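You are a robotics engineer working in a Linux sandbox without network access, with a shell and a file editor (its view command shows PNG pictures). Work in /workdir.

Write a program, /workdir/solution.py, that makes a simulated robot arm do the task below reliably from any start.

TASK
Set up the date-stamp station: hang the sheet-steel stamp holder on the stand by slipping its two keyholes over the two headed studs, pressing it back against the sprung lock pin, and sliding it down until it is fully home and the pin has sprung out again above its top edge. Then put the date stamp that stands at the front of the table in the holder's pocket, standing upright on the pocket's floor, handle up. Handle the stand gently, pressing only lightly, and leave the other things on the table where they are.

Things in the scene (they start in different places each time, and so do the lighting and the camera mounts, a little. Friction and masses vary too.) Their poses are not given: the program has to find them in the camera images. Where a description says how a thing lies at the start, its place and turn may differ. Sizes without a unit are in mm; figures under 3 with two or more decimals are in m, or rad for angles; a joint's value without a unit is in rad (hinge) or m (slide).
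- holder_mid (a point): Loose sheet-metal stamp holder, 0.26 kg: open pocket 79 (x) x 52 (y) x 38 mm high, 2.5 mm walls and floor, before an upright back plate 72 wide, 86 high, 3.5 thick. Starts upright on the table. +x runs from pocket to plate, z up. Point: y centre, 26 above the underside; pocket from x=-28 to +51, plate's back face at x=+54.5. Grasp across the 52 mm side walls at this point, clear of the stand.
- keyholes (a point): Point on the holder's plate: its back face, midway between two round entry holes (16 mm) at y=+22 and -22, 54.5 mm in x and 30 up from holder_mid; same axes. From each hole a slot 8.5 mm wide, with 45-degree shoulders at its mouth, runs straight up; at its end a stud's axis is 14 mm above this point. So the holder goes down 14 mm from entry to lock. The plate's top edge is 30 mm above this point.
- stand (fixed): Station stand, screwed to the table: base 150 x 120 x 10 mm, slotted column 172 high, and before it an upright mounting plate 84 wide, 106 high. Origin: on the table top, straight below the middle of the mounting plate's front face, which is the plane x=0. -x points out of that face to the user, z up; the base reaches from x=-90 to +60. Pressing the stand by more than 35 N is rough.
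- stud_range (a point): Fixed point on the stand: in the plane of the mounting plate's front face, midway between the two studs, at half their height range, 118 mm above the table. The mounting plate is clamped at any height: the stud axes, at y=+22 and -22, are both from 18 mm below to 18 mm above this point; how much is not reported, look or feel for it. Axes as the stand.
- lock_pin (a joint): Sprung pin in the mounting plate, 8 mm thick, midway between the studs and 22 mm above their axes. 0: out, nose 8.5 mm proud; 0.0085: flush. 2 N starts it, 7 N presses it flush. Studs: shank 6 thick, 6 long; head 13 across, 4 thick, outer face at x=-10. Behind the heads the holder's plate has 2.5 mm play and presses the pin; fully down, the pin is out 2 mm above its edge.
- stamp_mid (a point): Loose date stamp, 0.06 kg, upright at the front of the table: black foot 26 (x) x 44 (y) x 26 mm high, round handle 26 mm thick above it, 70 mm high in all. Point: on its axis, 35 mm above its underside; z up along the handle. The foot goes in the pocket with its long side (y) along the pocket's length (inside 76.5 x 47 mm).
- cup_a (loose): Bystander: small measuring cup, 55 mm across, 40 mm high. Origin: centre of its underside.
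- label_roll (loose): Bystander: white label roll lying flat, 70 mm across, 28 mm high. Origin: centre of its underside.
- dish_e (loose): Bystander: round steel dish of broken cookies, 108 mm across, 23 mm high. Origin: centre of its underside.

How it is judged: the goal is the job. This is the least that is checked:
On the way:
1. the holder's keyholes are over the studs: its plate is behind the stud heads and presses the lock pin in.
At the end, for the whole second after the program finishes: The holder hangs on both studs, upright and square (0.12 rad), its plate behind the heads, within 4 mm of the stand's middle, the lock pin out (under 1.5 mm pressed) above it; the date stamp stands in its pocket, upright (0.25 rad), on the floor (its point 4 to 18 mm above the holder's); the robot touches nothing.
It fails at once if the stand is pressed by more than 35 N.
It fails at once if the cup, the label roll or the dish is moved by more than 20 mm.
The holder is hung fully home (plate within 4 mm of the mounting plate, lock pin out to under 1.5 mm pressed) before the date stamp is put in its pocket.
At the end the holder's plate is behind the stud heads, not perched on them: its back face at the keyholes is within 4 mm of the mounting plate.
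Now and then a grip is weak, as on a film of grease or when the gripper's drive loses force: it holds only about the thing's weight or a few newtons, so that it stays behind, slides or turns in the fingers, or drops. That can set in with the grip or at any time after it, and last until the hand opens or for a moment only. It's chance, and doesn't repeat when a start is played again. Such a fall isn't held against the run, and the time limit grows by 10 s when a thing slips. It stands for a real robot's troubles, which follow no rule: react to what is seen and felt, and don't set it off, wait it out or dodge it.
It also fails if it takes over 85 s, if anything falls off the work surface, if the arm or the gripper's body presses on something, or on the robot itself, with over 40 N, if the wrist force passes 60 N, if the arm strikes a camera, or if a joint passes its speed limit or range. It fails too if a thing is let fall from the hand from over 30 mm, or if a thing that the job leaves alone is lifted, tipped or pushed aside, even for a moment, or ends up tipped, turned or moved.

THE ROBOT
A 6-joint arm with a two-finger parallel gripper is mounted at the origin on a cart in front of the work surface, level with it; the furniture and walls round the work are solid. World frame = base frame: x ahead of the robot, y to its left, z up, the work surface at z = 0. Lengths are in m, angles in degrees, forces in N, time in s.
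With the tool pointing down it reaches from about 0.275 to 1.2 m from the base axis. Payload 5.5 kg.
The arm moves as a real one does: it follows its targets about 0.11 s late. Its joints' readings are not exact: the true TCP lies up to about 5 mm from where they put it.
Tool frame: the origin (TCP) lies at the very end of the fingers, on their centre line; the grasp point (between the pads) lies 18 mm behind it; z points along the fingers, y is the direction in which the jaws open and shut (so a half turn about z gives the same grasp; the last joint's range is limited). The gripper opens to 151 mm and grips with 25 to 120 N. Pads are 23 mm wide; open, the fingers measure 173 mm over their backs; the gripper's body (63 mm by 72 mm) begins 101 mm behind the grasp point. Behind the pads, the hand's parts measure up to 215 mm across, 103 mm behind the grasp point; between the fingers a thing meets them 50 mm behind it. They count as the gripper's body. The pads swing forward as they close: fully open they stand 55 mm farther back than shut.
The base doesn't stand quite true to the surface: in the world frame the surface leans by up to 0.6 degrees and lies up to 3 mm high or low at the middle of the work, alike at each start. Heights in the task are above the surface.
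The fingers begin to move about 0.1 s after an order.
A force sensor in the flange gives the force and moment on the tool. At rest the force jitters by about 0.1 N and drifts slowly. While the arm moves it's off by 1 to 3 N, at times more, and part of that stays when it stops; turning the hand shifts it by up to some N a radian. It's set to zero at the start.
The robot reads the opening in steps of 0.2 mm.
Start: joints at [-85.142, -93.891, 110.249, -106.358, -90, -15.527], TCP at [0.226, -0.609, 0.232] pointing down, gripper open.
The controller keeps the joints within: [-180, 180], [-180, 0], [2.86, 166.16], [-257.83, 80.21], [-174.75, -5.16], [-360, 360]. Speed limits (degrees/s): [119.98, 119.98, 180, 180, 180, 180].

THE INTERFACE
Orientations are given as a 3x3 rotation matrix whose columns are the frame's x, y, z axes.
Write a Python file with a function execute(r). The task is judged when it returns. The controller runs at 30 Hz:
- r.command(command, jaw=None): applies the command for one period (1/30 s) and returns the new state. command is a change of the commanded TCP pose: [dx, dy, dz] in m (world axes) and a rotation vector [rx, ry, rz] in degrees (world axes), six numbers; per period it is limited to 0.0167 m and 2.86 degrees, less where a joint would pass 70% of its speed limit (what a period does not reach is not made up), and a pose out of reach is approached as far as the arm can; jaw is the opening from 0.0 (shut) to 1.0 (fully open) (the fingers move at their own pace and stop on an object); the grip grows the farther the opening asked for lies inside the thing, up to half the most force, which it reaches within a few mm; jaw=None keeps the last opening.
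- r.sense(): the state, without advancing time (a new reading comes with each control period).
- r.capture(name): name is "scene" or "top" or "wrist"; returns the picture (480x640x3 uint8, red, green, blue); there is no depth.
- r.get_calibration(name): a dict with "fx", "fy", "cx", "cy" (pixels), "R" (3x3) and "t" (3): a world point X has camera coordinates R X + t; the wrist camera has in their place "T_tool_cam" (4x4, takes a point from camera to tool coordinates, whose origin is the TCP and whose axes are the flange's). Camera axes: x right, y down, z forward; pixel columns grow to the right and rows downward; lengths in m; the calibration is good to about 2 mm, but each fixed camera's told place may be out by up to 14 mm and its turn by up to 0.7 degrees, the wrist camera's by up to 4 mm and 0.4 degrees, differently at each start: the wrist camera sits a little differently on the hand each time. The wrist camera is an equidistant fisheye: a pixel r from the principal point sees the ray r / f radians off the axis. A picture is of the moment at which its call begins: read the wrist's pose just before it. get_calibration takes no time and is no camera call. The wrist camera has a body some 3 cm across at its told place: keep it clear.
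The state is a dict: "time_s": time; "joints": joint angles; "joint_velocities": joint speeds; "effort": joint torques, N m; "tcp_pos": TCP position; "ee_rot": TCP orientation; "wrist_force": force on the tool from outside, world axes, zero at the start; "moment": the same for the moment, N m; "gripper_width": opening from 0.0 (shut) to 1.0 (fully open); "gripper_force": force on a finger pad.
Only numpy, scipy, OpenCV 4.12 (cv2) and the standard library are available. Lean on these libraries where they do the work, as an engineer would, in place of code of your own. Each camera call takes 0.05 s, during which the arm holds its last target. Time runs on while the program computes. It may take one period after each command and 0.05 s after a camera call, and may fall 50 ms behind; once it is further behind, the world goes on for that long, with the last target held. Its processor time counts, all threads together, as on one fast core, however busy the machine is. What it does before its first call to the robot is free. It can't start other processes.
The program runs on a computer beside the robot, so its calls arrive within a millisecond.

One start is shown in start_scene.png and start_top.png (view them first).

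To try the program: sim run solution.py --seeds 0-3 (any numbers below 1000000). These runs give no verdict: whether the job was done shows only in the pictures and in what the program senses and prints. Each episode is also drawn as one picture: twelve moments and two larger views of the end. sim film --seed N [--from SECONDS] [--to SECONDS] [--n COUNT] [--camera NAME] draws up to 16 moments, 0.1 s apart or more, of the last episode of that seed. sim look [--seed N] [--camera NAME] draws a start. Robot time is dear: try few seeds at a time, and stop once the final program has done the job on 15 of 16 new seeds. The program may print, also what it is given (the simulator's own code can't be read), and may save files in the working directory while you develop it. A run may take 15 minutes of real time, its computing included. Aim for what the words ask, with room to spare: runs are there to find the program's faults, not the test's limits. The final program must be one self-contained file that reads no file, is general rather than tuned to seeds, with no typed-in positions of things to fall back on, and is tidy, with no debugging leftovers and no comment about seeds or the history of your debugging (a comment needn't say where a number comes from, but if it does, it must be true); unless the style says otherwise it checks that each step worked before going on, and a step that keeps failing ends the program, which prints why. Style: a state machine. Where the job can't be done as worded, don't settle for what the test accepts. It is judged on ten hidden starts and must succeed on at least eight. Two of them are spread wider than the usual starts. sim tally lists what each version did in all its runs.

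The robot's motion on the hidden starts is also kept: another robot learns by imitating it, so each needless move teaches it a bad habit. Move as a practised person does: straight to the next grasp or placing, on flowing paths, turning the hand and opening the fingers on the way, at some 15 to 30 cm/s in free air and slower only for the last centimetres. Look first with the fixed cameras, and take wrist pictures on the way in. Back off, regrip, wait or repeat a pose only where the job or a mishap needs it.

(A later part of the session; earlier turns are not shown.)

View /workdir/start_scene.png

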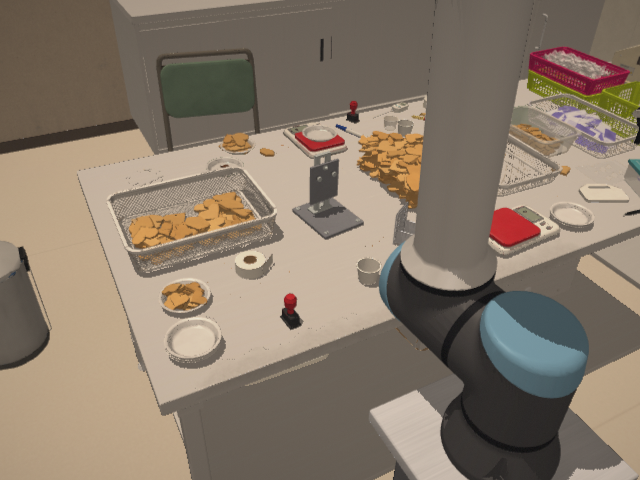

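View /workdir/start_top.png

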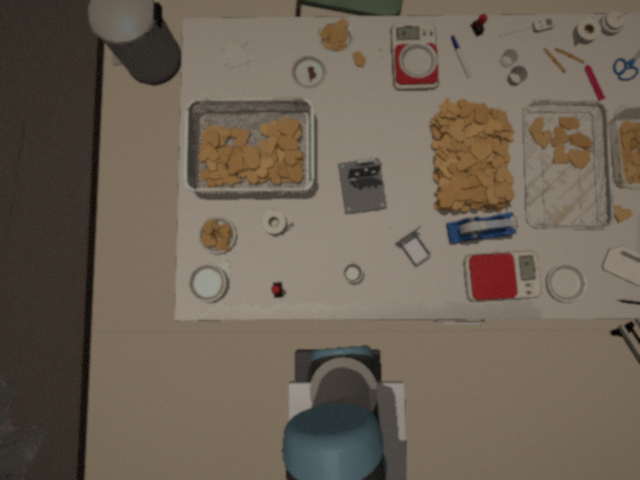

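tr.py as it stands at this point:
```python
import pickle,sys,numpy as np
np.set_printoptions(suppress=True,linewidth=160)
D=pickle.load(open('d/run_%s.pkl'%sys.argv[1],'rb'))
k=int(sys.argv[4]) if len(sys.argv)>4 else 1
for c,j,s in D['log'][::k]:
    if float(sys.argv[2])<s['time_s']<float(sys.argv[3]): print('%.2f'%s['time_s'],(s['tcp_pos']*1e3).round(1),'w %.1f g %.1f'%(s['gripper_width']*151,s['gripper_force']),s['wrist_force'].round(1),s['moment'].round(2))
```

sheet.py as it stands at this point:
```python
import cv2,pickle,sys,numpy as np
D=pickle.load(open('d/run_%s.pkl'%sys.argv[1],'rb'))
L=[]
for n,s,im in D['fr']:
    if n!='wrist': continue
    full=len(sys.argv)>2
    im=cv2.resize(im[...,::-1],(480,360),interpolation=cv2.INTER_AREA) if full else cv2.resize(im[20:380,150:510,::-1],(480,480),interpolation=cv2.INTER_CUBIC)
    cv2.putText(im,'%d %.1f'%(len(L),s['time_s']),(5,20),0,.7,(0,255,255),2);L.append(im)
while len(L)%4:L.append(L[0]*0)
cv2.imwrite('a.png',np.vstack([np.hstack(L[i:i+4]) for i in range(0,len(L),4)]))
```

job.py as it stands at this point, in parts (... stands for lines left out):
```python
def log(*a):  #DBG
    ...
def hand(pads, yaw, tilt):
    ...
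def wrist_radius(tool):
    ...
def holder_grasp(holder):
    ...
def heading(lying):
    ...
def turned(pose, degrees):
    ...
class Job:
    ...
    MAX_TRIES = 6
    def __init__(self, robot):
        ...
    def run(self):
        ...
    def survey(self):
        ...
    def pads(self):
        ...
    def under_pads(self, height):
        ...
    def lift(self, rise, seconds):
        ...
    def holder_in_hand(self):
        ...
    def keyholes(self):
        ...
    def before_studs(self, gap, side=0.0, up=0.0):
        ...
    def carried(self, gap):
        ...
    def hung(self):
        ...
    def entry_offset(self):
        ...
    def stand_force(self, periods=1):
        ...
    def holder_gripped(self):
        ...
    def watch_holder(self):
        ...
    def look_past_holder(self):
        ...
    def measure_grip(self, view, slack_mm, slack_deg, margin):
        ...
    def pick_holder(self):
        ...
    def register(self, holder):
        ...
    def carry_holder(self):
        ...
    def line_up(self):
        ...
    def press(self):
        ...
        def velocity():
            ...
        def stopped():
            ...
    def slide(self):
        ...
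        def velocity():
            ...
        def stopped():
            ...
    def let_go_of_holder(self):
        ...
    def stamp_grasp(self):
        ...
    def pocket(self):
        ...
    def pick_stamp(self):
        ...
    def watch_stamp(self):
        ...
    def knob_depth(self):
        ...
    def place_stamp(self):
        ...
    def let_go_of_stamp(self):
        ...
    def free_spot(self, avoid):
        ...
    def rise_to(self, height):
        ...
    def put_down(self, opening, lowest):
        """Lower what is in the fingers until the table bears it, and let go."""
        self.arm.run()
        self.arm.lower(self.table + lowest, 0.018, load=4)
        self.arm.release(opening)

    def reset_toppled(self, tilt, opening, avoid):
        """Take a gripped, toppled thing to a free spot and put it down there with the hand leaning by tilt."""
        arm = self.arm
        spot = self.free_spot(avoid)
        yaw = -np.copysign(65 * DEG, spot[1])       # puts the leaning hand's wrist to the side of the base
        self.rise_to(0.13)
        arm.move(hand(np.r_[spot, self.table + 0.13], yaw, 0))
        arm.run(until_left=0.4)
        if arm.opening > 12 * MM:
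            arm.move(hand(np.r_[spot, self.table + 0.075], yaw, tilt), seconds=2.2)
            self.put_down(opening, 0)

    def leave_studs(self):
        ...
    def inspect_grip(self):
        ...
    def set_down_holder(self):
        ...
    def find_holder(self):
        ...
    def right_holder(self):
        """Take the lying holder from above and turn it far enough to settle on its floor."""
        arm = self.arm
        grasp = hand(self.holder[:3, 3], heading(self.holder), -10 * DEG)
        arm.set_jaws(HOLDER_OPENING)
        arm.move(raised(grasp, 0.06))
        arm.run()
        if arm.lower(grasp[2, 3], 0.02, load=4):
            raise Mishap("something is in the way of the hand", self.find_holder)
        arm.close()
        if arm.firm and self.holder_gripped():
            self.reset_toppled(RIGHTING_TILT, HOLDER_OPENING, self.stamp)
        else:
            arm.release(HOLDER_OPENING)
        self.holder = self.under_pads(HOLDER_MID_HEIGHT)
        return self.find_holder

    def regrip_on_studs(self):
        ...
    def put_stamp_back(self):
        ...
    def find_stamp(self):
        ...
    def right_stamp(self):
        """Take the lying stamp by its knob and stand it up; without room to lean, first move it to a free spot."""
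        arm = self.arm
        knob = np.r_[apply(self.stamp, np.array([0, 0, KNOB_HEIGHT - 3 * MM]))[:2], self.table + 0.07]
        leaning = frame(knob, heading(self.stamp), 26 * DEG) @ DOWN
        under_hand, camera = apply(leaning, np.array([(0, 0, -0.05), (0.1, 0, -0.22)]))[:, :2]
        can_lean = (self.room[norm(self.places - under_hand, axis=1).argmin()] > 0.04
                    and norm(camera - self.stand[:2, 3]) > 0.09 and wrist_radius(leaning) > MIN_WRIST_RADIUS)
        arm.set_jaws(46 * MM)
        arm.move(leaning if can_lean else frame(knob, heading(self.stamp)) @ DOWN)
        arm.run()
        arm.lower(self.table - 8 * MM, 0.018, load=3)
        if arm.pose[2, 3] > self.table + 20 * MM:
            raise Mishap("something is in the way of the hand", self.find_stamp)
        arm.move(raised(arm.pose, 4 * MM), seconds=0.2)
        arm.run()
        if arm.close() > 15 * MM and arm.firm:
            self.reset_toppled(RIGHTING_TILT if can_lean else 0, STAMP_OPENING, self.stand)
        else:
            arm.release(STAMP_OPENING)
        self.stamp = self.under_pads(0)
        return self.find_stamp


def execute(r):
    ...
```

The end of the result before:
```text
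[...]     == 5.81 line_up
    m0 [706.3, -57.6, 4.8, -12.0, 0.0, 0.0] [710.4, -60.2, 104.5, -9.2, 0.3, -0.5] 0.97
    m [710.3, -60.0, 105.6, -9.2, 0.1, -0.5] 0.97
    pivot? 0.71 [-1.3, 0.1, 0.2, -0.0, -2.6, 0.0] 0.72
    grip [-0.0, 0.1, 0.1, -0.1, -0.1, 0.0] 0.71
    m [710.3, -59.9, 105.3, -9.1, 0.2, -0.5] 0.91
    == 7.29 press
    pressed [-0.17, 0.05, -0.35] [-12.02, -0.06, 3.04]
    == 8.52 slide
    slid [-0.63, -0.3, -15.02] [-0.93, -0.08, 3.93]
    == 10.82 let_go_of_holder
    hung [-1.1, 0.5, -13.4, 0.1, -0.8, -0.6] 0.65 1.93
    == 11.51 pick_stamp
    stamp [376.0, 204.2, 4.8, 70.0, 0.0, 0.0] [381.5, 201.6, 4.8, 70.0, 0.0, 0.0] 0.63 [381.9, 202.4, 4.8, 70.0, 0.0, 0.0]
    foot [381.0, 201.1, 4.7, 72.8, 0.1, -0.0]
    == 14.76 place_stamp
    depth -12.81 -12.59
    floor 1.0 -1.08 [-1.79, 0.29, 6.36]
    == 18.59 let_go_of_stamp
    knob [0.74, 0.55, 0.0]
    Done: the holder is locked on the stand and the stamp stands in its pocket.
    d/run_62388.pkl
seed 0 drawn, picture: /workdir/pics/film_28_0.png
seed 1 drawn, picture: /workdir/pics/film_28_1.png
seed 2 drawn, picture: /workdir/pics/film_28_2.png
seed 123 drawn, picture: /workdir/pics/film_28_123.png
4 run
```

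```bash
cd /workdir && python - <<'E'
import pickle,numpy as np
np.set_printoptions(suppress=True,linewidth=160)
for n in (85169,89508):
    D=pickle.load(open('d/run_%s.pkl'%n,'rb'))
    print(n)
    for c,j,s in D['log']:
        if np.linalg.norm(s['wrist_force'])>12 and s['time_s']>15: print('%.2f'%s['time_s'],(s['tcp_pos']*1e3).round(1),s['ee_rot'][:,2].round(2),'w %.1f g %.1f'%(s['gripper_width']*151,s['gripper_force']),s['wrist_force'].round(1))
E
sim film --seed 1 --from 17 --to 34 --n 16
```

View /workdir/pics/film_28_0.png

```text
85169
23.07 [543.3 247.5  -1.9] [ 0. -0. -1.] w 46.0 g 10.7 [-12.    7.7  23.2]
23.11 [543.5 247.5  -2.1] [ 0. -0. -1.] w 46.0 g 28.3 [-28.1   5.   56.2]
23.14 [543.5 247.5  -2. ] [ 0. -0. -1.] w 46.0 g 20.4 [-24.1   6.6  41.4]
23.18 [543.3 247.5  -1.8] [ 0. -0. -1.] w 46.0 g 8.4 [-12.2   8.8  17.2]
23.21 [543.2 247.5  -1.7] [ 0. -0. -1.] w 46.0 g 2.5 [-6.4 10.5  5.1]
23.57 [543.9 247.5   2.2] [ 0. -0. -1.] w 22.4 g 59.2 [-4.6 10.5 20.6]
23.61 [544.3 247.6   2.5] [ 0. -0. -1.] w 22.1 g 60.5 [-1.9 10.9  5.9]
23.64 [544.3 247.6   2.5] [ 0. -0. -1.] w 22.1 g 60.7 [-1.9 11.   6.9]
23.68 [544.3 247.6   2.5] [ 0. -0. -1.] w 22.1 g 60.7 [-2. 11.  7.]
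23.71 [544.3 247.6   2.5] [ 0. -0. -1.] w 22.1 g 60.7 [-1.6 11.1  6.7]
23.74 [544.3 247.6   2.5] [ 0. -0. -1.] w 22.1 g 60.7 [-1.6 11.   5.6]
24.14 [543.4 247.4  32.3] [ 0. -0. -1.] w 22.1 g 60.6 [-3.3 11.5 -1. ]
32.01 [487.7 158.1   3. ] [ 0.  0. -1.] w 22.1 g 62.4 [-1.5  1.1 16.2]
41.33 [488.1 161.4   2.4] [-0.19  0.39 -0.9 ] w 46.0 g 16.9 [-7.5 -4.3 31. ]
41.36 [488.2 161.4   2.5] [-0.19  0.39 -0.9 ] w 46.0 g 16.6 [-9.  -4.5 30.5]
41.39 [488.1 161.4   2.7] [-0.19  0.39 -0.9 ] w 46.0 g 8.0 [-5.1 -2.  13.6]
41.79 [488.4 161.4   6.7] [-0.19  0.39 -0.9 ] w 22.1 g 56.5 [-0.9 -0.7 24.5]
52.29 [486.1 161.    2.4] [-0.19  0.39 -0.9 ] w 46.0 g 17.1 [-7.9 -4.7 31.3]
52.33 [486.1 161.    2.5] [-0.19  0.39 -0.9 ] w 46.0 g 16.8 [-9.2 -4.9 30.8]
52.36 [486.  161.    2.7] [-0.19  0.39 -0.9 ] w 46.0 g 8.1 [-4.7 -2.1 13.7]
52.76 [486.4 161.1   6.7] [-0.19  0.39 -0.9 ] w 22.1 g 56.3 [-0.3 -2.  23.6]
57.23 [496.5 131.7  56. ] [ 0.37 -0.79 -0.5 ] w 21.7 g 61.3 [-3.3  7.5 13.5]
57.26 [496.7 131.7  56. ] [ 0.37 -0.79 -0.5 ] w 21.7 g 61.4 [-2.1  6.6  9.8]
89508
26.68 [611.2 126.3  -1.8] [ 0. -0. -1.] w 46.0 g 17.5 [-16.4   1.3  34.3]
26.71 [611.3 126.2  -1.7] [ 0. -0. -1.] w 46.0 g 13.9 [-17.1   3.2  28.1]
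26.74 [611.1 126.4  -1.5] [ 0. -0. -1.] w 46.0 g 4.6 [-8.   3.1  9.6]
27.14 [611.7 126.3   2.6] [ 0. -0. -1.] w 22.4 g 59.3 [-3.5  3.2 19.8]
35.11 [487.6 110.4   3.5] [ 0.  0. -1.] w 22.1 g 62.3 [-2.4  1.1 13.8]
35.14 [488.2 110.3   3.4] [ 0. -0. -1.] w 22.1 g 62.9 [-1.9  0.8 21. ]
43.69 [482.6 104.8   2.8] [-0.14  0.42 -0.9 ] w 46.0 g 11.2 [-5.3 -1.7 21.4]
43.73 [482.7 104.8   2.8] [-0.14  0.42 -0.9 ] w 46.0 g 12.6 [-7.4 -2.3 24.2]
44.16 [482.9 104.8   7.1] [-0.13  0.42 -0.9 ] w 22.1 g 54.8 [-1.5 -1.1 26.5]
48.33 [496.6  91.5  61.5] [ 0.37 -0.79 -0.5 ] w 21.5 g 61.4 [-2.   2.6 13.2]
picture: /workdir/pics/part_2_1.png
```

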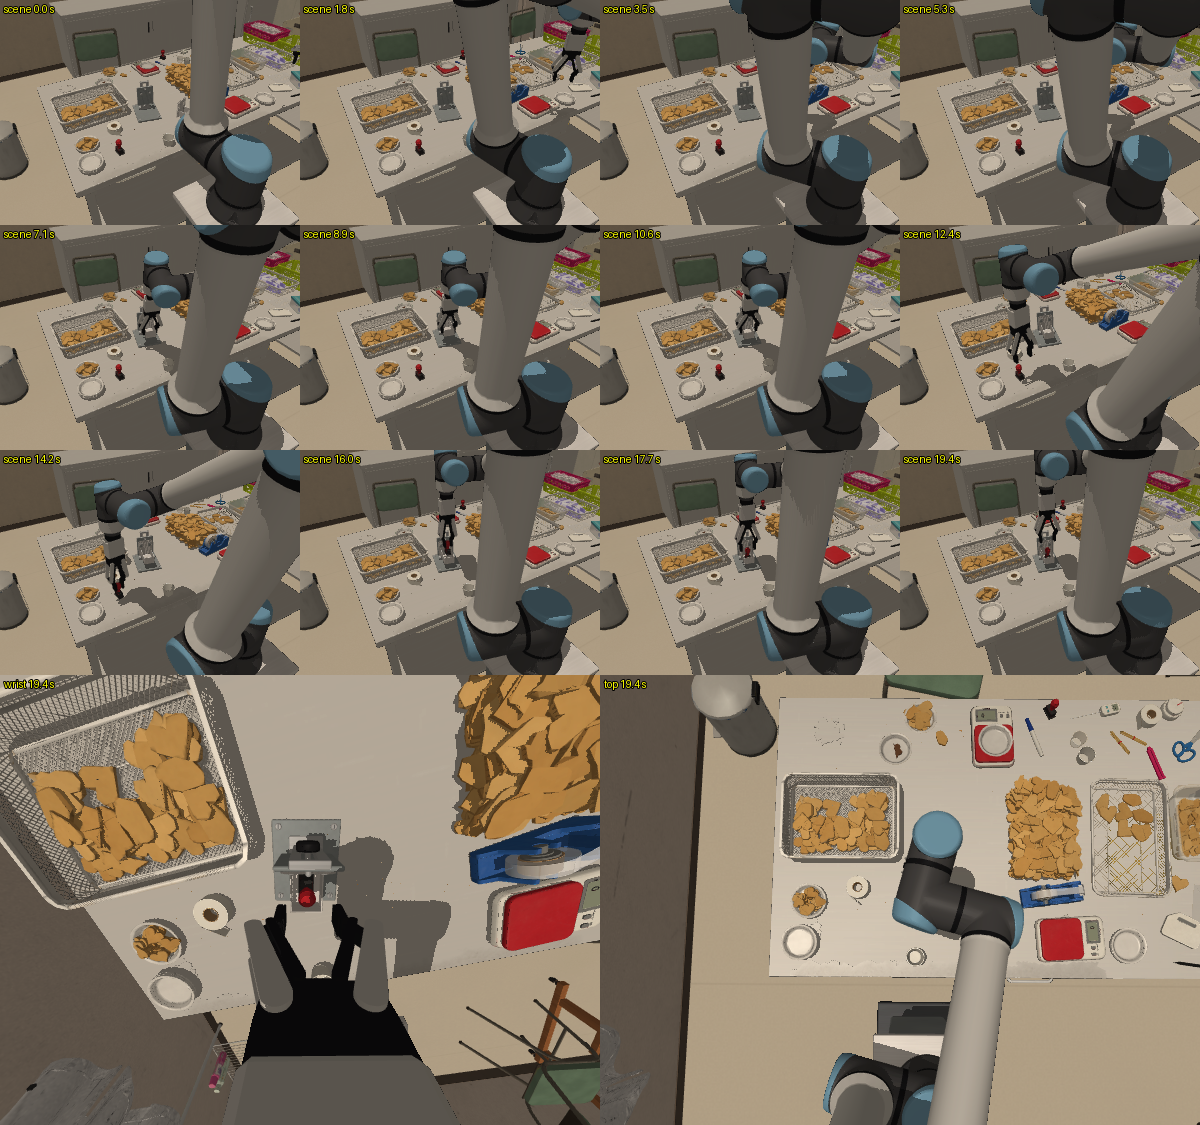

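```bash
cd /workdir && python tr.py 85169 41.2 43.4 3; python tr.py 85169 52.2 57.6 8
```

View /workdir/pics/part_2_1.png

```text
41.23 [488.  161.3   3.9] w 46.0 g 0.0 [ 1.3 -1.  -2.6] [-1.23 -0.65  0.02]
41.33 [488.1 161.4   2.4] w 46.0 g 16.9 [-7.5 -4.3 31. ] [2.2  5.4  1.61]
41.42 [488.  161.4   3. ] w 46.0 g 3.1 [-1.5 -1.1  3.8] [-0.49  0.79  0.4 ]
41.52 [488.  161.4   4.7] w 46.0 g 0.0 [ 1.1 -0.8 -2.5] [-1.2  -0.64  0.03]
41.62 [488.2 161.4   6.2] w 46.0 g 0.0 [ 1.2 -0.9 -3. ] [-1.2  -0.64  0.03]
41.73 [488.2 161.4   6.4] w 31.6 g 0.2 [ 1.1 -0.7 -2.5] [-1.24 -0.58  0.05]
41.83 [488.9 161.4   7. ] w 21.9 g 59.6 [ 1.5 -0.5  7.6] [ 0.68  0.05 -0.09]
41.92 [488.9 161.4   7. ] w 21.9 g 59.6 [ 1.6 -0.5  8. ] [ 0.69 -0.02 -0.13]
42.02 [488.4 161.3   7. ] w 24.6 g 19.9 [ 0.9 -0.6 -4. ] [-1.32 -0.67  0.03]
42.12 [488.  161.4   9.7] w 25.9 g 1.6 [ 0.7 -0.9 -3.9] [-1.3  -0.69  0.01]
42.23 [487.9 161.5  17.3] w 25.9 g 0.5 [ 0.9 -1.1 -3.6] [-1.32 -0.67  0.02]
42.33 [488.  161.4  30.8] w 12.6 g 0.0 [ 2.1 -0.8 -3.4] [-1.28 -0.68  0.03]
42.42 [488.3 161.4  48.8] w 0.0 g 0.0 [ 0.7 -0.5 -3.5] [-1.25 -0.66  0.02]
42.52 [488.7 161.4  68.7] w 0.0 g 0.0 [ 2.1 -0.3 -2.3] [-1.21 -0.63  0.03]
42.62 [489.  161.3  86.9] w -0.0 g 0.0 [ 1.4 -1.4 -2. ] [-1.18 -0.62  0.02]
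42.73 [489.2 161.3 100.5] w 0.0 g 0.0 [ 1.3 -0.9 -0.8] [-1.16 -0.6   0.02]
42.83 [489.2 161.3 108.4] w 0.0 g 0.0 [ 1.4 -1.1 -2.4] [-1.2  -0.62  0.02]
42.92 [489.1 161.  111.2] w 0.0 g 0.0 [ 1.5 -1.5 -3. ] [-1.24 -0.66  0.02]
43.02 [488.9 160.3 111.4] w 0.0 g 0.0 [ 1.4 -2.  -2.8] [-1.21 -0.64  0.01]
43.12 [488.5 159.2 111. ] w 0.0 g 0.0 [ 0.3 -1.  -2.3] [-1.05 -0.55  0.02]
43.23 [488.3 157.8 110.6] w 0.0 g 0.0 [ 0.2 -0.5 -1.7] [-0.76 -0.43  0.02]
43.33 [487.9 156.4 110.1] w 0.0 g 0.0 [ 0.8 -0.2 -1.3] [-0.48 -0.28  0.01]
52.39 [486. 161.   3.] w 46.0 g 3.2 [-1.3 -1.1  3.6] [-0.46  0.85  0.44]
52.66 [486.2 161.    6.4] w 37.0 g 0.0 [ 1.3 -1.  -2.7] [-1.23 -0.66  0.  ]
52.92 [486.8 161.    7. ] w 21.9 g 59.9 [ 2.3 -0.4  6.2] [ 0.42 -0.38 -0.21]
53.19 [485.8 161.1  17.3] w 21.7 g 60.5 [ 1.5 -1.2 -5.1] [-1.4  -0.74  0.02]
53.46 [486.5 161.   62.1] w 21.7 g 60.5 [ 0.6 -0.1 -2.9] [-1.32 -0.7   0.02]
53.73 [487.1 161.  103.8] w 21.7 g 60.5 [ 1.3 -0.5 -2.5] [-1.26 -0.65  0.02]
53.99 [487.  159.7 111.4] w 21.7 g 60.5 [ 2.  -0.9 -3.3] [-1.29 -0.69  0.02]
54.26 [487.  155.3 110.2] w 21.7 g 60.6 [ 0.6  0.3 -1.6] [-0.64 -0.34  0.02]
54.52 [487.3 151.4 109.2] w 21.7 g 60.6 [ 0.5  0.7 -0.4] [-0.04 -0.04  0.01]
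54.79 [488.3 148.8 105.5] w 21.7 g 60.6 [0.3 0.8 0.8] [0.23 0.07 0.01]
55.06 [489.6 145.8  98.5] w 21.7 g 60.6 [-0.7  2.2  1.5] [0.76 0.34 0.01]
55.33 [491.1 142.6  91.4] w 21.7 g 60.6 [0.1 2.9 2.6] [ 1.25  0.56 -0.  ]
55.59 [492.5 139.5  84.2] w 21.7 g 60.6 [-1.   3.9  2.8] [ 1.7   0.79 -0.02]
55.86 [494.  136.3  77.1] w 21.7 g 60.6 [-1.6  4.6  3. ] [ 2.1   0.98 -0.04]
56.12 [495.2 133.3  70.2] w 21.7 g 60.6 [-1.8  6.2  2.2] [ 2.49  1.14 -0.03]
56.39 [496.  131.9  66.6] w 21.7 g 60.6 [-2.4  6.5  1.8] [ 2.65  1.21 -0.04]
56.66 [496.3 131.8  65.7] w 21.7 g 60.6 [-2.3  6.7  2.2] [ 2.55  1.19 -0.04]
56.92 [496.3 131.7  61.1] w 21.7 g 60.6 [-2.5  6.6  3.1] [ 2.58  1.19 -0.05]
57.19 [496.3 131.7  56.3] w 21.7 g 61.0 [-3.   7.7  6.2] [ 1.3   0.75 -0.13]
57.46 [496.3 131.8  56.4] w 41.4 g 0.0 [-2.3  6.9  3.2] [ 2.39  1.12 -0.04]
```

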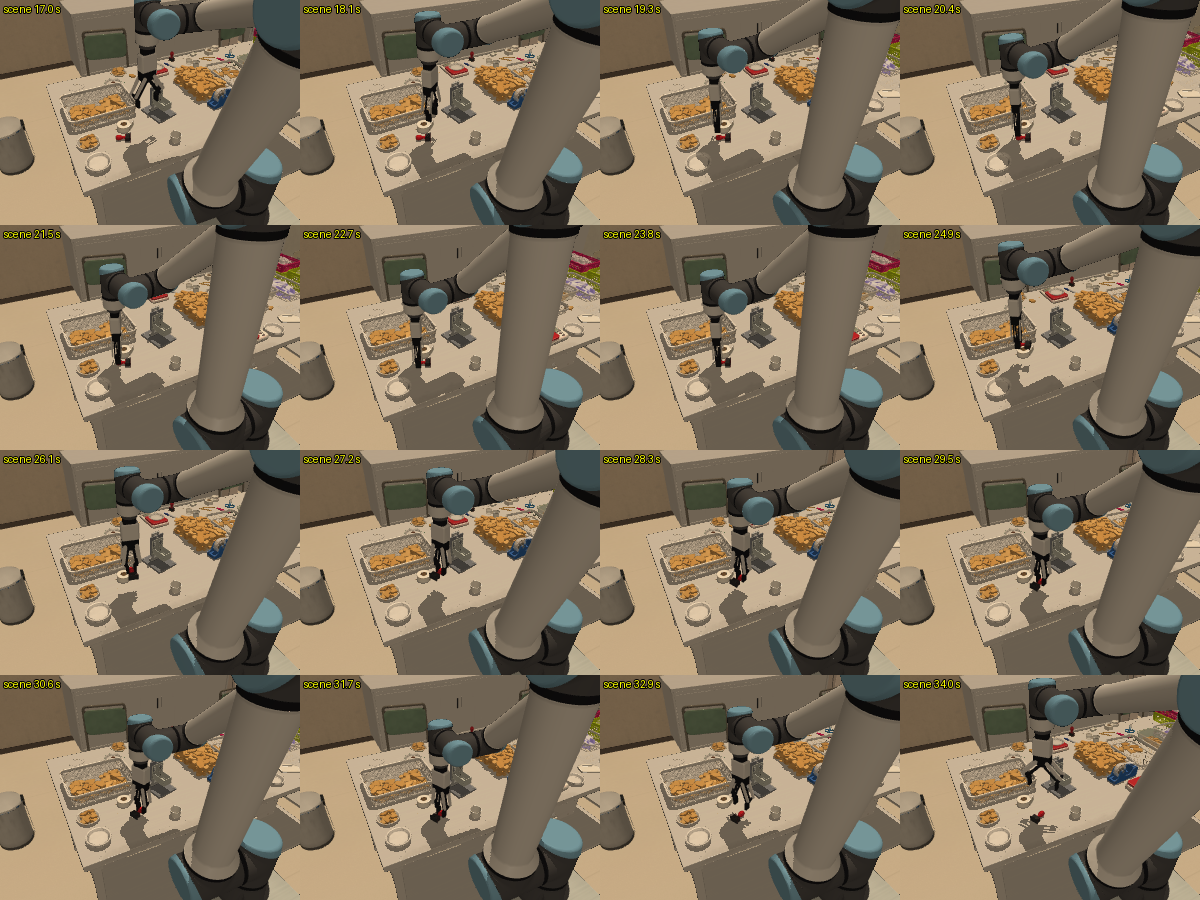

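```bash
cd /workdir && python - <<'E'
j=open('job.py').read()
def rep(s,a,b):
    assert s.count(a)==1,(a,s.count(a)); return s.replace(a,b)
j=rep(j,'''        arm.run()
        arm.lower(self.table - 8 * MM, 0.018, load=3)
        if arm.pose[2, 3] > self.table + 20 * MM:
            raise Mishap("something is in the way of the hand", self.find_stamp)
        arm.move(raised(arm.pose, 4 * MM), seconds=0.2)
        arm.run()
''','''        arm.run()
        if arm.lower(self.table + (8 if can_lean else 4.5) * MM, 0.015, load=3):
            raise Mishap("something is in the way of the hand", self.find_stamp)
''')
j=rep(j,"[:2], self.table + 0.07]","[:2], self.table + 0.05]")
j=rep(j,"arm.move(hand(np.r_[spot, self.table + 0.075], yaw, tilt), seconds=2.2)","arm.move(hand(np.r_[spot, self.table + (0.075 if tilt else 0.045)], yaw, tilt), speed=0.1)")
j=rep(j,'''        arm.move(leaning if can_lean else frame(knob, heading(self.stamp)) @ DOWN)
''','''        grasp = leaning if can_lean else frame(knob, heading(self.stamp)) @ DOWN
        arm.move(raised(grasp, 0.07))
        arm.run(until_left=0.3)
        arm.move(grasp, speed=0.12)
''')
j=rep(j,"arm.lower(self.table + lowest, 0.018, load=4)","arm.lower(self.table + lowest, 0.015, load=4)")
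j=rep(j,"arm.lower(grasp[2, 3], 0.02, load=4)","arm.lower(grasp[2, 3], 0.015, load=4)")
j=rep(j,'''        arm.move(raised(grasp, 0.06))
        arm.run()
''','''        arm.move(raised(grasp, 0.09))
        arm.run(until_left=0.3)
        arm.move(raised(grasp, 0.045), speed=0.12)
        arm.run()
''')
open('job.py','w').write(j)
E
echo "FAULTS={84352:[('slide',0.45,0,9)],85169:[('place_stamp',0.6,0,.3)],69819:[('slide',0.1,2.5,9)],62388:[('slide',0.6,1.5,9)]}" > f1.py
cat lib.py job.py wrap.py fault.py f1.py > dev.py; sim run dev.py --seeds 0,1,3,123 | grep -v -E '^    (h0|h1|m |m0|grip|stamp|foot|pivot|\[)'
```

```text
seed 0: ran (19.47 s, 0.68 s of it while the program computed)
  peaks (forces smoothed over 0.04 s; joint_speed as a share of its limit): {'wrist_N': 12.31, 'joint_speed': 0.55}
  printed:
    == 0.0 survey
    == 0.0 pick_holder
    == 4.53 carry_holder
    == 6.04 line_up
    == 7.52 press
    pressed [0.24, 0.03, -0.45] [-13.6, -0.51, 2.38]
    == 8.86 slide
    FAULT 9.325 ('slide', 0.45, 0, 9)
    slid [-0.44, -0.29, -12.71] [-0.33, -0.28, 3.42]
    == 10.26 let_go_of_holder
    hung [-1.5, -0.2, -12.2, -0.1, -2.0, 0.2] 0.63 2.32
    == 10.81 pick_stamp
    == 13.76 place_stamp
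    depth -14.28 -14.23
    floor 1.0 -0.42 [-1.43, 0.97, 5.38]
    == 17.16 let_go_of_stamp
    knob [-0.17, 0.47, 0.0]
    Done: the holder is locked on the stand and the stamp stands in its pocket.
    d/run_84352.pkl
seed 1: ran (53.71 s, 0.89 s of it while the program computed)
  peaks (forces smoothed over 0.04 s; joint_speed as a share of its limit): {'wrist_N': 14.93, 'joint_speed': 0.54}
  printed:
    == 0.0 survey
    == 0.0 pick_holder
    == 4.68 carry_holder
    == 5.99 line_up
    == 7.48 press
    pressed [0.37, 0.04, -0.28] [-11.91, 0.0, 1.23]
    == 8.78 slide
    slid [-0.09, -0.21, -14.32] [-0.05, 0.57, 3.74]
    == 10.84 let_go_of_holder
    hung [-1.9, 0.0, -13.0, -0.1, -2.3, -0.4] 0.68 2.24
    == 11.52 pick_stamp
    == 14.71 place_stamp
    FAULT 15.325 ('place_stamp', 0.6, 0, 0.3)
    place_stamp: the stamp slipped out; going on with find_stamp.
    == 15.89 find_stamp
    find 0.37 [524.37, 302.34, 3.45] 0.69 [503.76, 264.01, 16.45]
    == 17.32 right_stamp
    == 29.69 find_stamp
    find 0.34 [444.51, 187.51, 3.45] 0.7 [419.84, 225.14, 16.45]
    == 32.56 right_stamp
    == 42.99 find_stamp
    find 0.76 [456.71, 156.06, 3.45] 0.19 [493.05, 175.31, 25.45]
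    == 46.02 pick_stamp
    == 48.16 place_stamp
    depth -14.38 -14.23
    floor 1.0 -0.22 [-1.12, 0.05, 5.82]
    == 51.39 let_go_of_stamp
    knob [-1.41, 2.9, -0.0]
    Done: the holder is locked on the stand and the stamp stands in its pocket.
    d/run_85169.pkl
seed 3: stopped at 15.47 s: the force at the wrist passed 60 N (15.47 s, 2.57 s of it while the program computed)
  peaks (forces smoothed over 0.04 s; joint_speed as a share of its limit): {'wrist_N': 61.62, 'joint_speed': 0.38}
  printed:
    == 0.0 survey
    == 0.0 pick_holder
    == 4.21 carry_holder
    == 5.89 line_up
    == 7.38 press
    pressed [0.22, 0.06, -0.39] [-12.14, 0.17, 1.6]
    == 8.68 slide
    FAULT 8.8083 ('slide', 0.1, 2.5, 9)
    slide: the grip on the holder gave way; going on with inspect_grip.
    == 8.94 inspect_grip
    == 9.64 set_down_holder
    == 10.04 find_holder
    find 0.4 [553.64, -12.84, 30.41] 0.56
    find 0.66 [620.5, -12.19, 55.61] 0.44
    find 0.54 [570.7, 42.46, 23.25] 0.5
    find 0.82 [565.61, -12.56, 54.58] 0.78
    == 11.04 right_holder
    d/run_69819.pkl
seed 123: ran (20.28 s, 0.78 s of it while the program computed)
  peaks (forces smoothed over 0.04 s; joint_speed as a share of its limit): {'wrist_N': 10.92, 'joint_speed': 0.3}
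  printed:
    == 0.0 survey
    == 0.0 pick_holder
    == 4.97 carry_holder
    == 6.02 line_up
    == 7.5 press
    pressed [-0.16, 0.04, -0.35] [-11.94, -0.39, 2.78]
    == 8.73 slide
    FAULT 9.3667 ('slide', 0.6, 1.5, 9)
    slid [-0.48, -0.21, -12.62] [-0.27, 0.65, 4.84]
    == 10.17 let_go_of_holder
    hung [-1.0, 0.2, -13.7, -0.1, -0.9, -0.4] 0.69 1.95
    == 10.85 pick_stamp
    == 14.1 place_stamp
    depth -12.86 -12.63
    floor 1.0 -1.21 [-2.47, 0.38, 8.27]
    == 17.97 let_go_of_stamp
    knob [0.79, 0.58, 0.0]
    Done: the holder is locked on the stand and the stamp stands in its pocket.
    d/run_62388.pkl
seed 0 drawn, picture: /workdir/pics/film_32_0.png
seed 1 drawn, picture: /workdir/pics/film_32_1.png
seed 3 drawn, picture: /workdir/pics/film_32_3.png
seed 123 drawn, picture: /workdir/pics/film_32_123.png
4 run
```

```bash
cd /workdir && python tr.py 69819 8.7 10.2 2; python tr.py 69819 14.9 16; python tr.py 84352 9.2 10.4 2; python sheet.py 69819 f; sim film --seed 3 --from 8.7 --to 15.4 --n 16 --camera wrist
```

View /workdir/pics/film_32_3.png

```text
8.74 [631.9 -19.1  75.6] w 50.5 g 63.4 [-10.3  -0.   -3.8] [-0.21  4.    0.04]
8.81 [631.8 -19.1  75.4] w 50.5 g 63.4 [-10.6  -0.3  -2. ] [-0.14  3.82  0.06]
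8.88 [631.8 -19.1  75. ] w 50.5 g 63.4 [-9.8 -0.3 -2. ] [-0.13  3.47  0.03]
8.94 [631.7 -19.1  74.4] w 51.8 g 11.6 [-7.8  0.4 -4.8] [-0.06  3.37  0.07]
9.01 [631.4 -19.   73.6] w 52.0 g 6.1 [-9.7 -0.3 -3.7] [-0.19  4.02 -0.04]
9.07 [631.3 -19.   73.3] w 52.0 g 4.5 [-8.7  0.  -4.5] [-0.2   3.78 -0.05]
9.14 [631.5 -19.   73.4] w 52.0 g 1.9 [-3.6  0.  -3.5] [-0.03  1.87  0.04]
9.21 [631.5 -19.2  73.9] w 52.0 g 2.4 [-1.2  0.5 -1.9] [0.05 0.84 0.03]
9.28 [629.8 -19.3  74.1] w 52.0 g 2.0 [-1.5 -0.3 -2.5] [-0.11  0.97 -0.03]
9.34 [625.8 -19.5  74. ] w 52.0 g 1.3 [-1.9 -0.7 -2.6] [-0.31  1.19 -0.12]
9.41 [620.  -19.6  73.7] w 52.0 g 1.4 [-2.2 -0.1 -2.4] [-0.1   1.33 -0.01]
9.47 [613.8 -19.7  73.7] w 52.0 g 0.0 [-2.2 -0.5 -0.3] [-0.04  1.02 -0.01]
9.54 [608.4 -19.9  73.8] w 52.0 g 0.0 [-2.3 -0.2 -0.2] [-0.04  1.08 -0.01]
9.61 [604.5 -20.   73.7] w 51.1 g 0.0 [-2.9 -0.1 -0.5] [-0.04  1.11 -0.01]
9.68 [602.5 -20.   73.7] w 49.1 g 1.2 [-5.   0.5  0.5] [0.33 2.   0.25]
9.74 [601.8 -20.1  73.7] w 47.1 g 0.0 [-1.8 -0.1 -0.6] [-0.05  0.97 -0.02]
9.81 [601.2 -20.1  74. ] w 46.0 g 0.0 [-1.4  0.1 -1. ] [-0.03  0.91 -0.01]
9.88 [599.6 -20.2  75.4] w 45.1 g 0.0 [-1.4 -0.1 -1.2] [-0.03  0.9  -0.01]
9.94 [596.6 -20.2  78.2] w 43.2 g 0.2 [-1.8 -0.2 -1. ] [-0.06  1.09  0.01]
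10.01 [593.  -20.3  82.3] w 40.9 g 0.2 [-2.5 -0.1 -1.8] [-0.09  1.17 -0.02]
10.07 [590.  -20.4  87.2] w 39.8 g 0.1 [-2.1  0.8 -1.2] [-0.05  1.15 -0.01]
10.14 [588.4 -20.6  91.6] w 38.9 g 0.0 [-3.   0.3 -0. ] [-0.05  1.   -0.01]
14.93 [564.9 -16.6 120.9] w 65.9 g 0.0 [-3.4 -1.9  0.3] [ 0.53 -0.06  0.  ]
14.97 [565.  -16.6 120.2] w 65.9 g 0.0 [-3.5 -1.3  0.1] [ 0.53 -0.06  0.  ]
15.00 [565.  -16.6 119.4] w 65.9 g 0.0 [-3.2 -1.8 -0. ] [ 0.53 -0.06  0.01]
15.03 [565.  -16.6 118.4] w 65.9 g 0.0 [-3.4 -2.2 -0.1] [ 0.52 -0.05  0.  ]
15.07 [565.1 -16.6 117. ] w 65.9 g 0.0 [-3.2 -2.4  0.3] [ 0.53 -0.05  0.01]
15.10 [565.1 -16.6 115.4] w 65.9 g 0.0 [-2.9 -2.1  1.2] [ 0.52 -0.06  0.01]
15.13 [565.1 -16.6 113.5] w 65.9 g 0.0 [-3.  -1.4  0.9] [ 0.51 -0.06  0.01]
15.17 [565.1 -16.7 111.3] w 65.9 g 0.0 [-2.6 -1.4  1.5] [ 0.52 -0.06  0.  ]
15.20 [565.1 -16.7 108.8] w 65.9 g 0.0 [-3.  -2.   0.9] [ 0.51 -0.07  0.01]
15.23 [565.1 -16.7 106. ] w 65.9 g 0.0 [-3.8 -2.4  0.2] [ 0.5  -0.07  0.01]
15.27 [565.1 -16.7 103.2] w 65.9 g 0.0 [-3.3 -2.3  0.1] [ 0.52 -0.05  0.01]
15.30 [565.1 -16.7 100.1] w 65.9 g 0.0 [-3.2 -2.7 -0.1] [ 0.51 -0.07  0.01]
15.33 [565.1 -16.7  97.1] w 65.9 g 0.0 [-2.8 -1.8 -0.5] [ 0.51 -0.05  0.  ]
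15.37 [565.5 -16.9  94.5] w 65.9 g 5.1 [ 0.2 -2.  12.6] [-0.25 -1.1   0.13]
15.40 [566.1 -17.   92.1] w 65.9 g 14.7 [-1.9 -0.2 25.3] [-0.79 -1.47  0.13]
15.43 [567.6 -17.4  90.8] w 66.2 g 30.5 [-3.7  6.2 60.8] [-0.14 -1.57  0.2 ]
15.47 [569.6 -17.6  90.1] w 66.2 g 37.2 [-1.8 10.  73.7] [ 0.35 -2.73  0.42]
9.26 [611.5  15.7  64.7] w 50.5 g 63.7 [-14.   -1.   -3.6] [0.69 3.33 0.02]
9.32 [611.4  15.7  63.9] w 50.5 g 63.7 [-13.7  -0.8  -3.8] [0.69 3.3  0.02]
9.39 [611.3  15.7  63.1] w 50.5 g 63.7 [-13.9  -0.8  -3.9] [0.69 3.29 0.01]
9.46 [611.3  15.7  62.3] w 54.2 g 0.0 [-8.6 -2.6 -3.2] [ 0.19  1.48 -0.01]
9.53 [612.   15.5  62.2] w 58.0 g 0.0 [-7.1 -2.6 -2.3] [ 0.14  1.15 -0.01]
9.59 [612.1  15.4  61.5] w 58.0 g 0.0 [-7.2 -2.6 -2. ] [ 0.15  1.18 -0.  ]
9.66 [611.9  15.4  60.8] w 58.0 g 0.0 [-7.3 -3.1 -2.1] [ 0.13  1.18 -0.01]
9.72 [611.8  15.5  60. ] w 58.0 g 0.0 [-7.6 -2.8 -2.5] [ 0.14  1.17 -0.01]
9.79 [611.6  15.5  59.2] w 58.0 g 0.0 [-7.6 -2.5 -2.2] [0.15 1.18 0.01]
9.86 [611.4  15.5  58.4] w 58.0 g 0.0 [-7.7 -2.6 -2.1] [ 0.15  1.18 -0.  ]
9.93 [611.3  15.5  57.6] w 58.0 g 0.0 [-7.2 -2.6 -2.1] [0.14 1.19 0.  ]
9.99 [611.3  15.5  56.8] w 58.0 g 0.0 [-7.7 -2.4 -2.2] [0.14 1.19 0.  ]
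10.06 [611.2  15.5  56. ] w 58.0 g 0.0 [-7.2 -2.1 -2.1] [0.16 1.19 0.  ]
10.12 [611.1  15.5  55.5] w 58.0 g 0.0 [-7.2 -2.1 -2.3] [0.16 1.19 0.  ]
10.19 [611.1  15.5  55. ] w 58.0 g 0.0 [-7.2 -2.1 -2. ] [0.16 1.18 0.01]
10.26 [611.1  15.5  54.8] w 58.0 g 0.0 [-7.5 -2.5 -2.3] [ 0.15  1.18 -0.  ]
10.32 [611.1  15.5  54.7] w 58.0 g 0.0 [-7.3 -2.5 -2. ] [0.15 1.19 0.  ]
10.39 [611.1  15.5  54.9] w 61.7 g 0.0 [-7.3 -2.5 -2.4] [ 0.15  1.2  -0.  ]
picture: /workdir/pics/part_3_3.png
```

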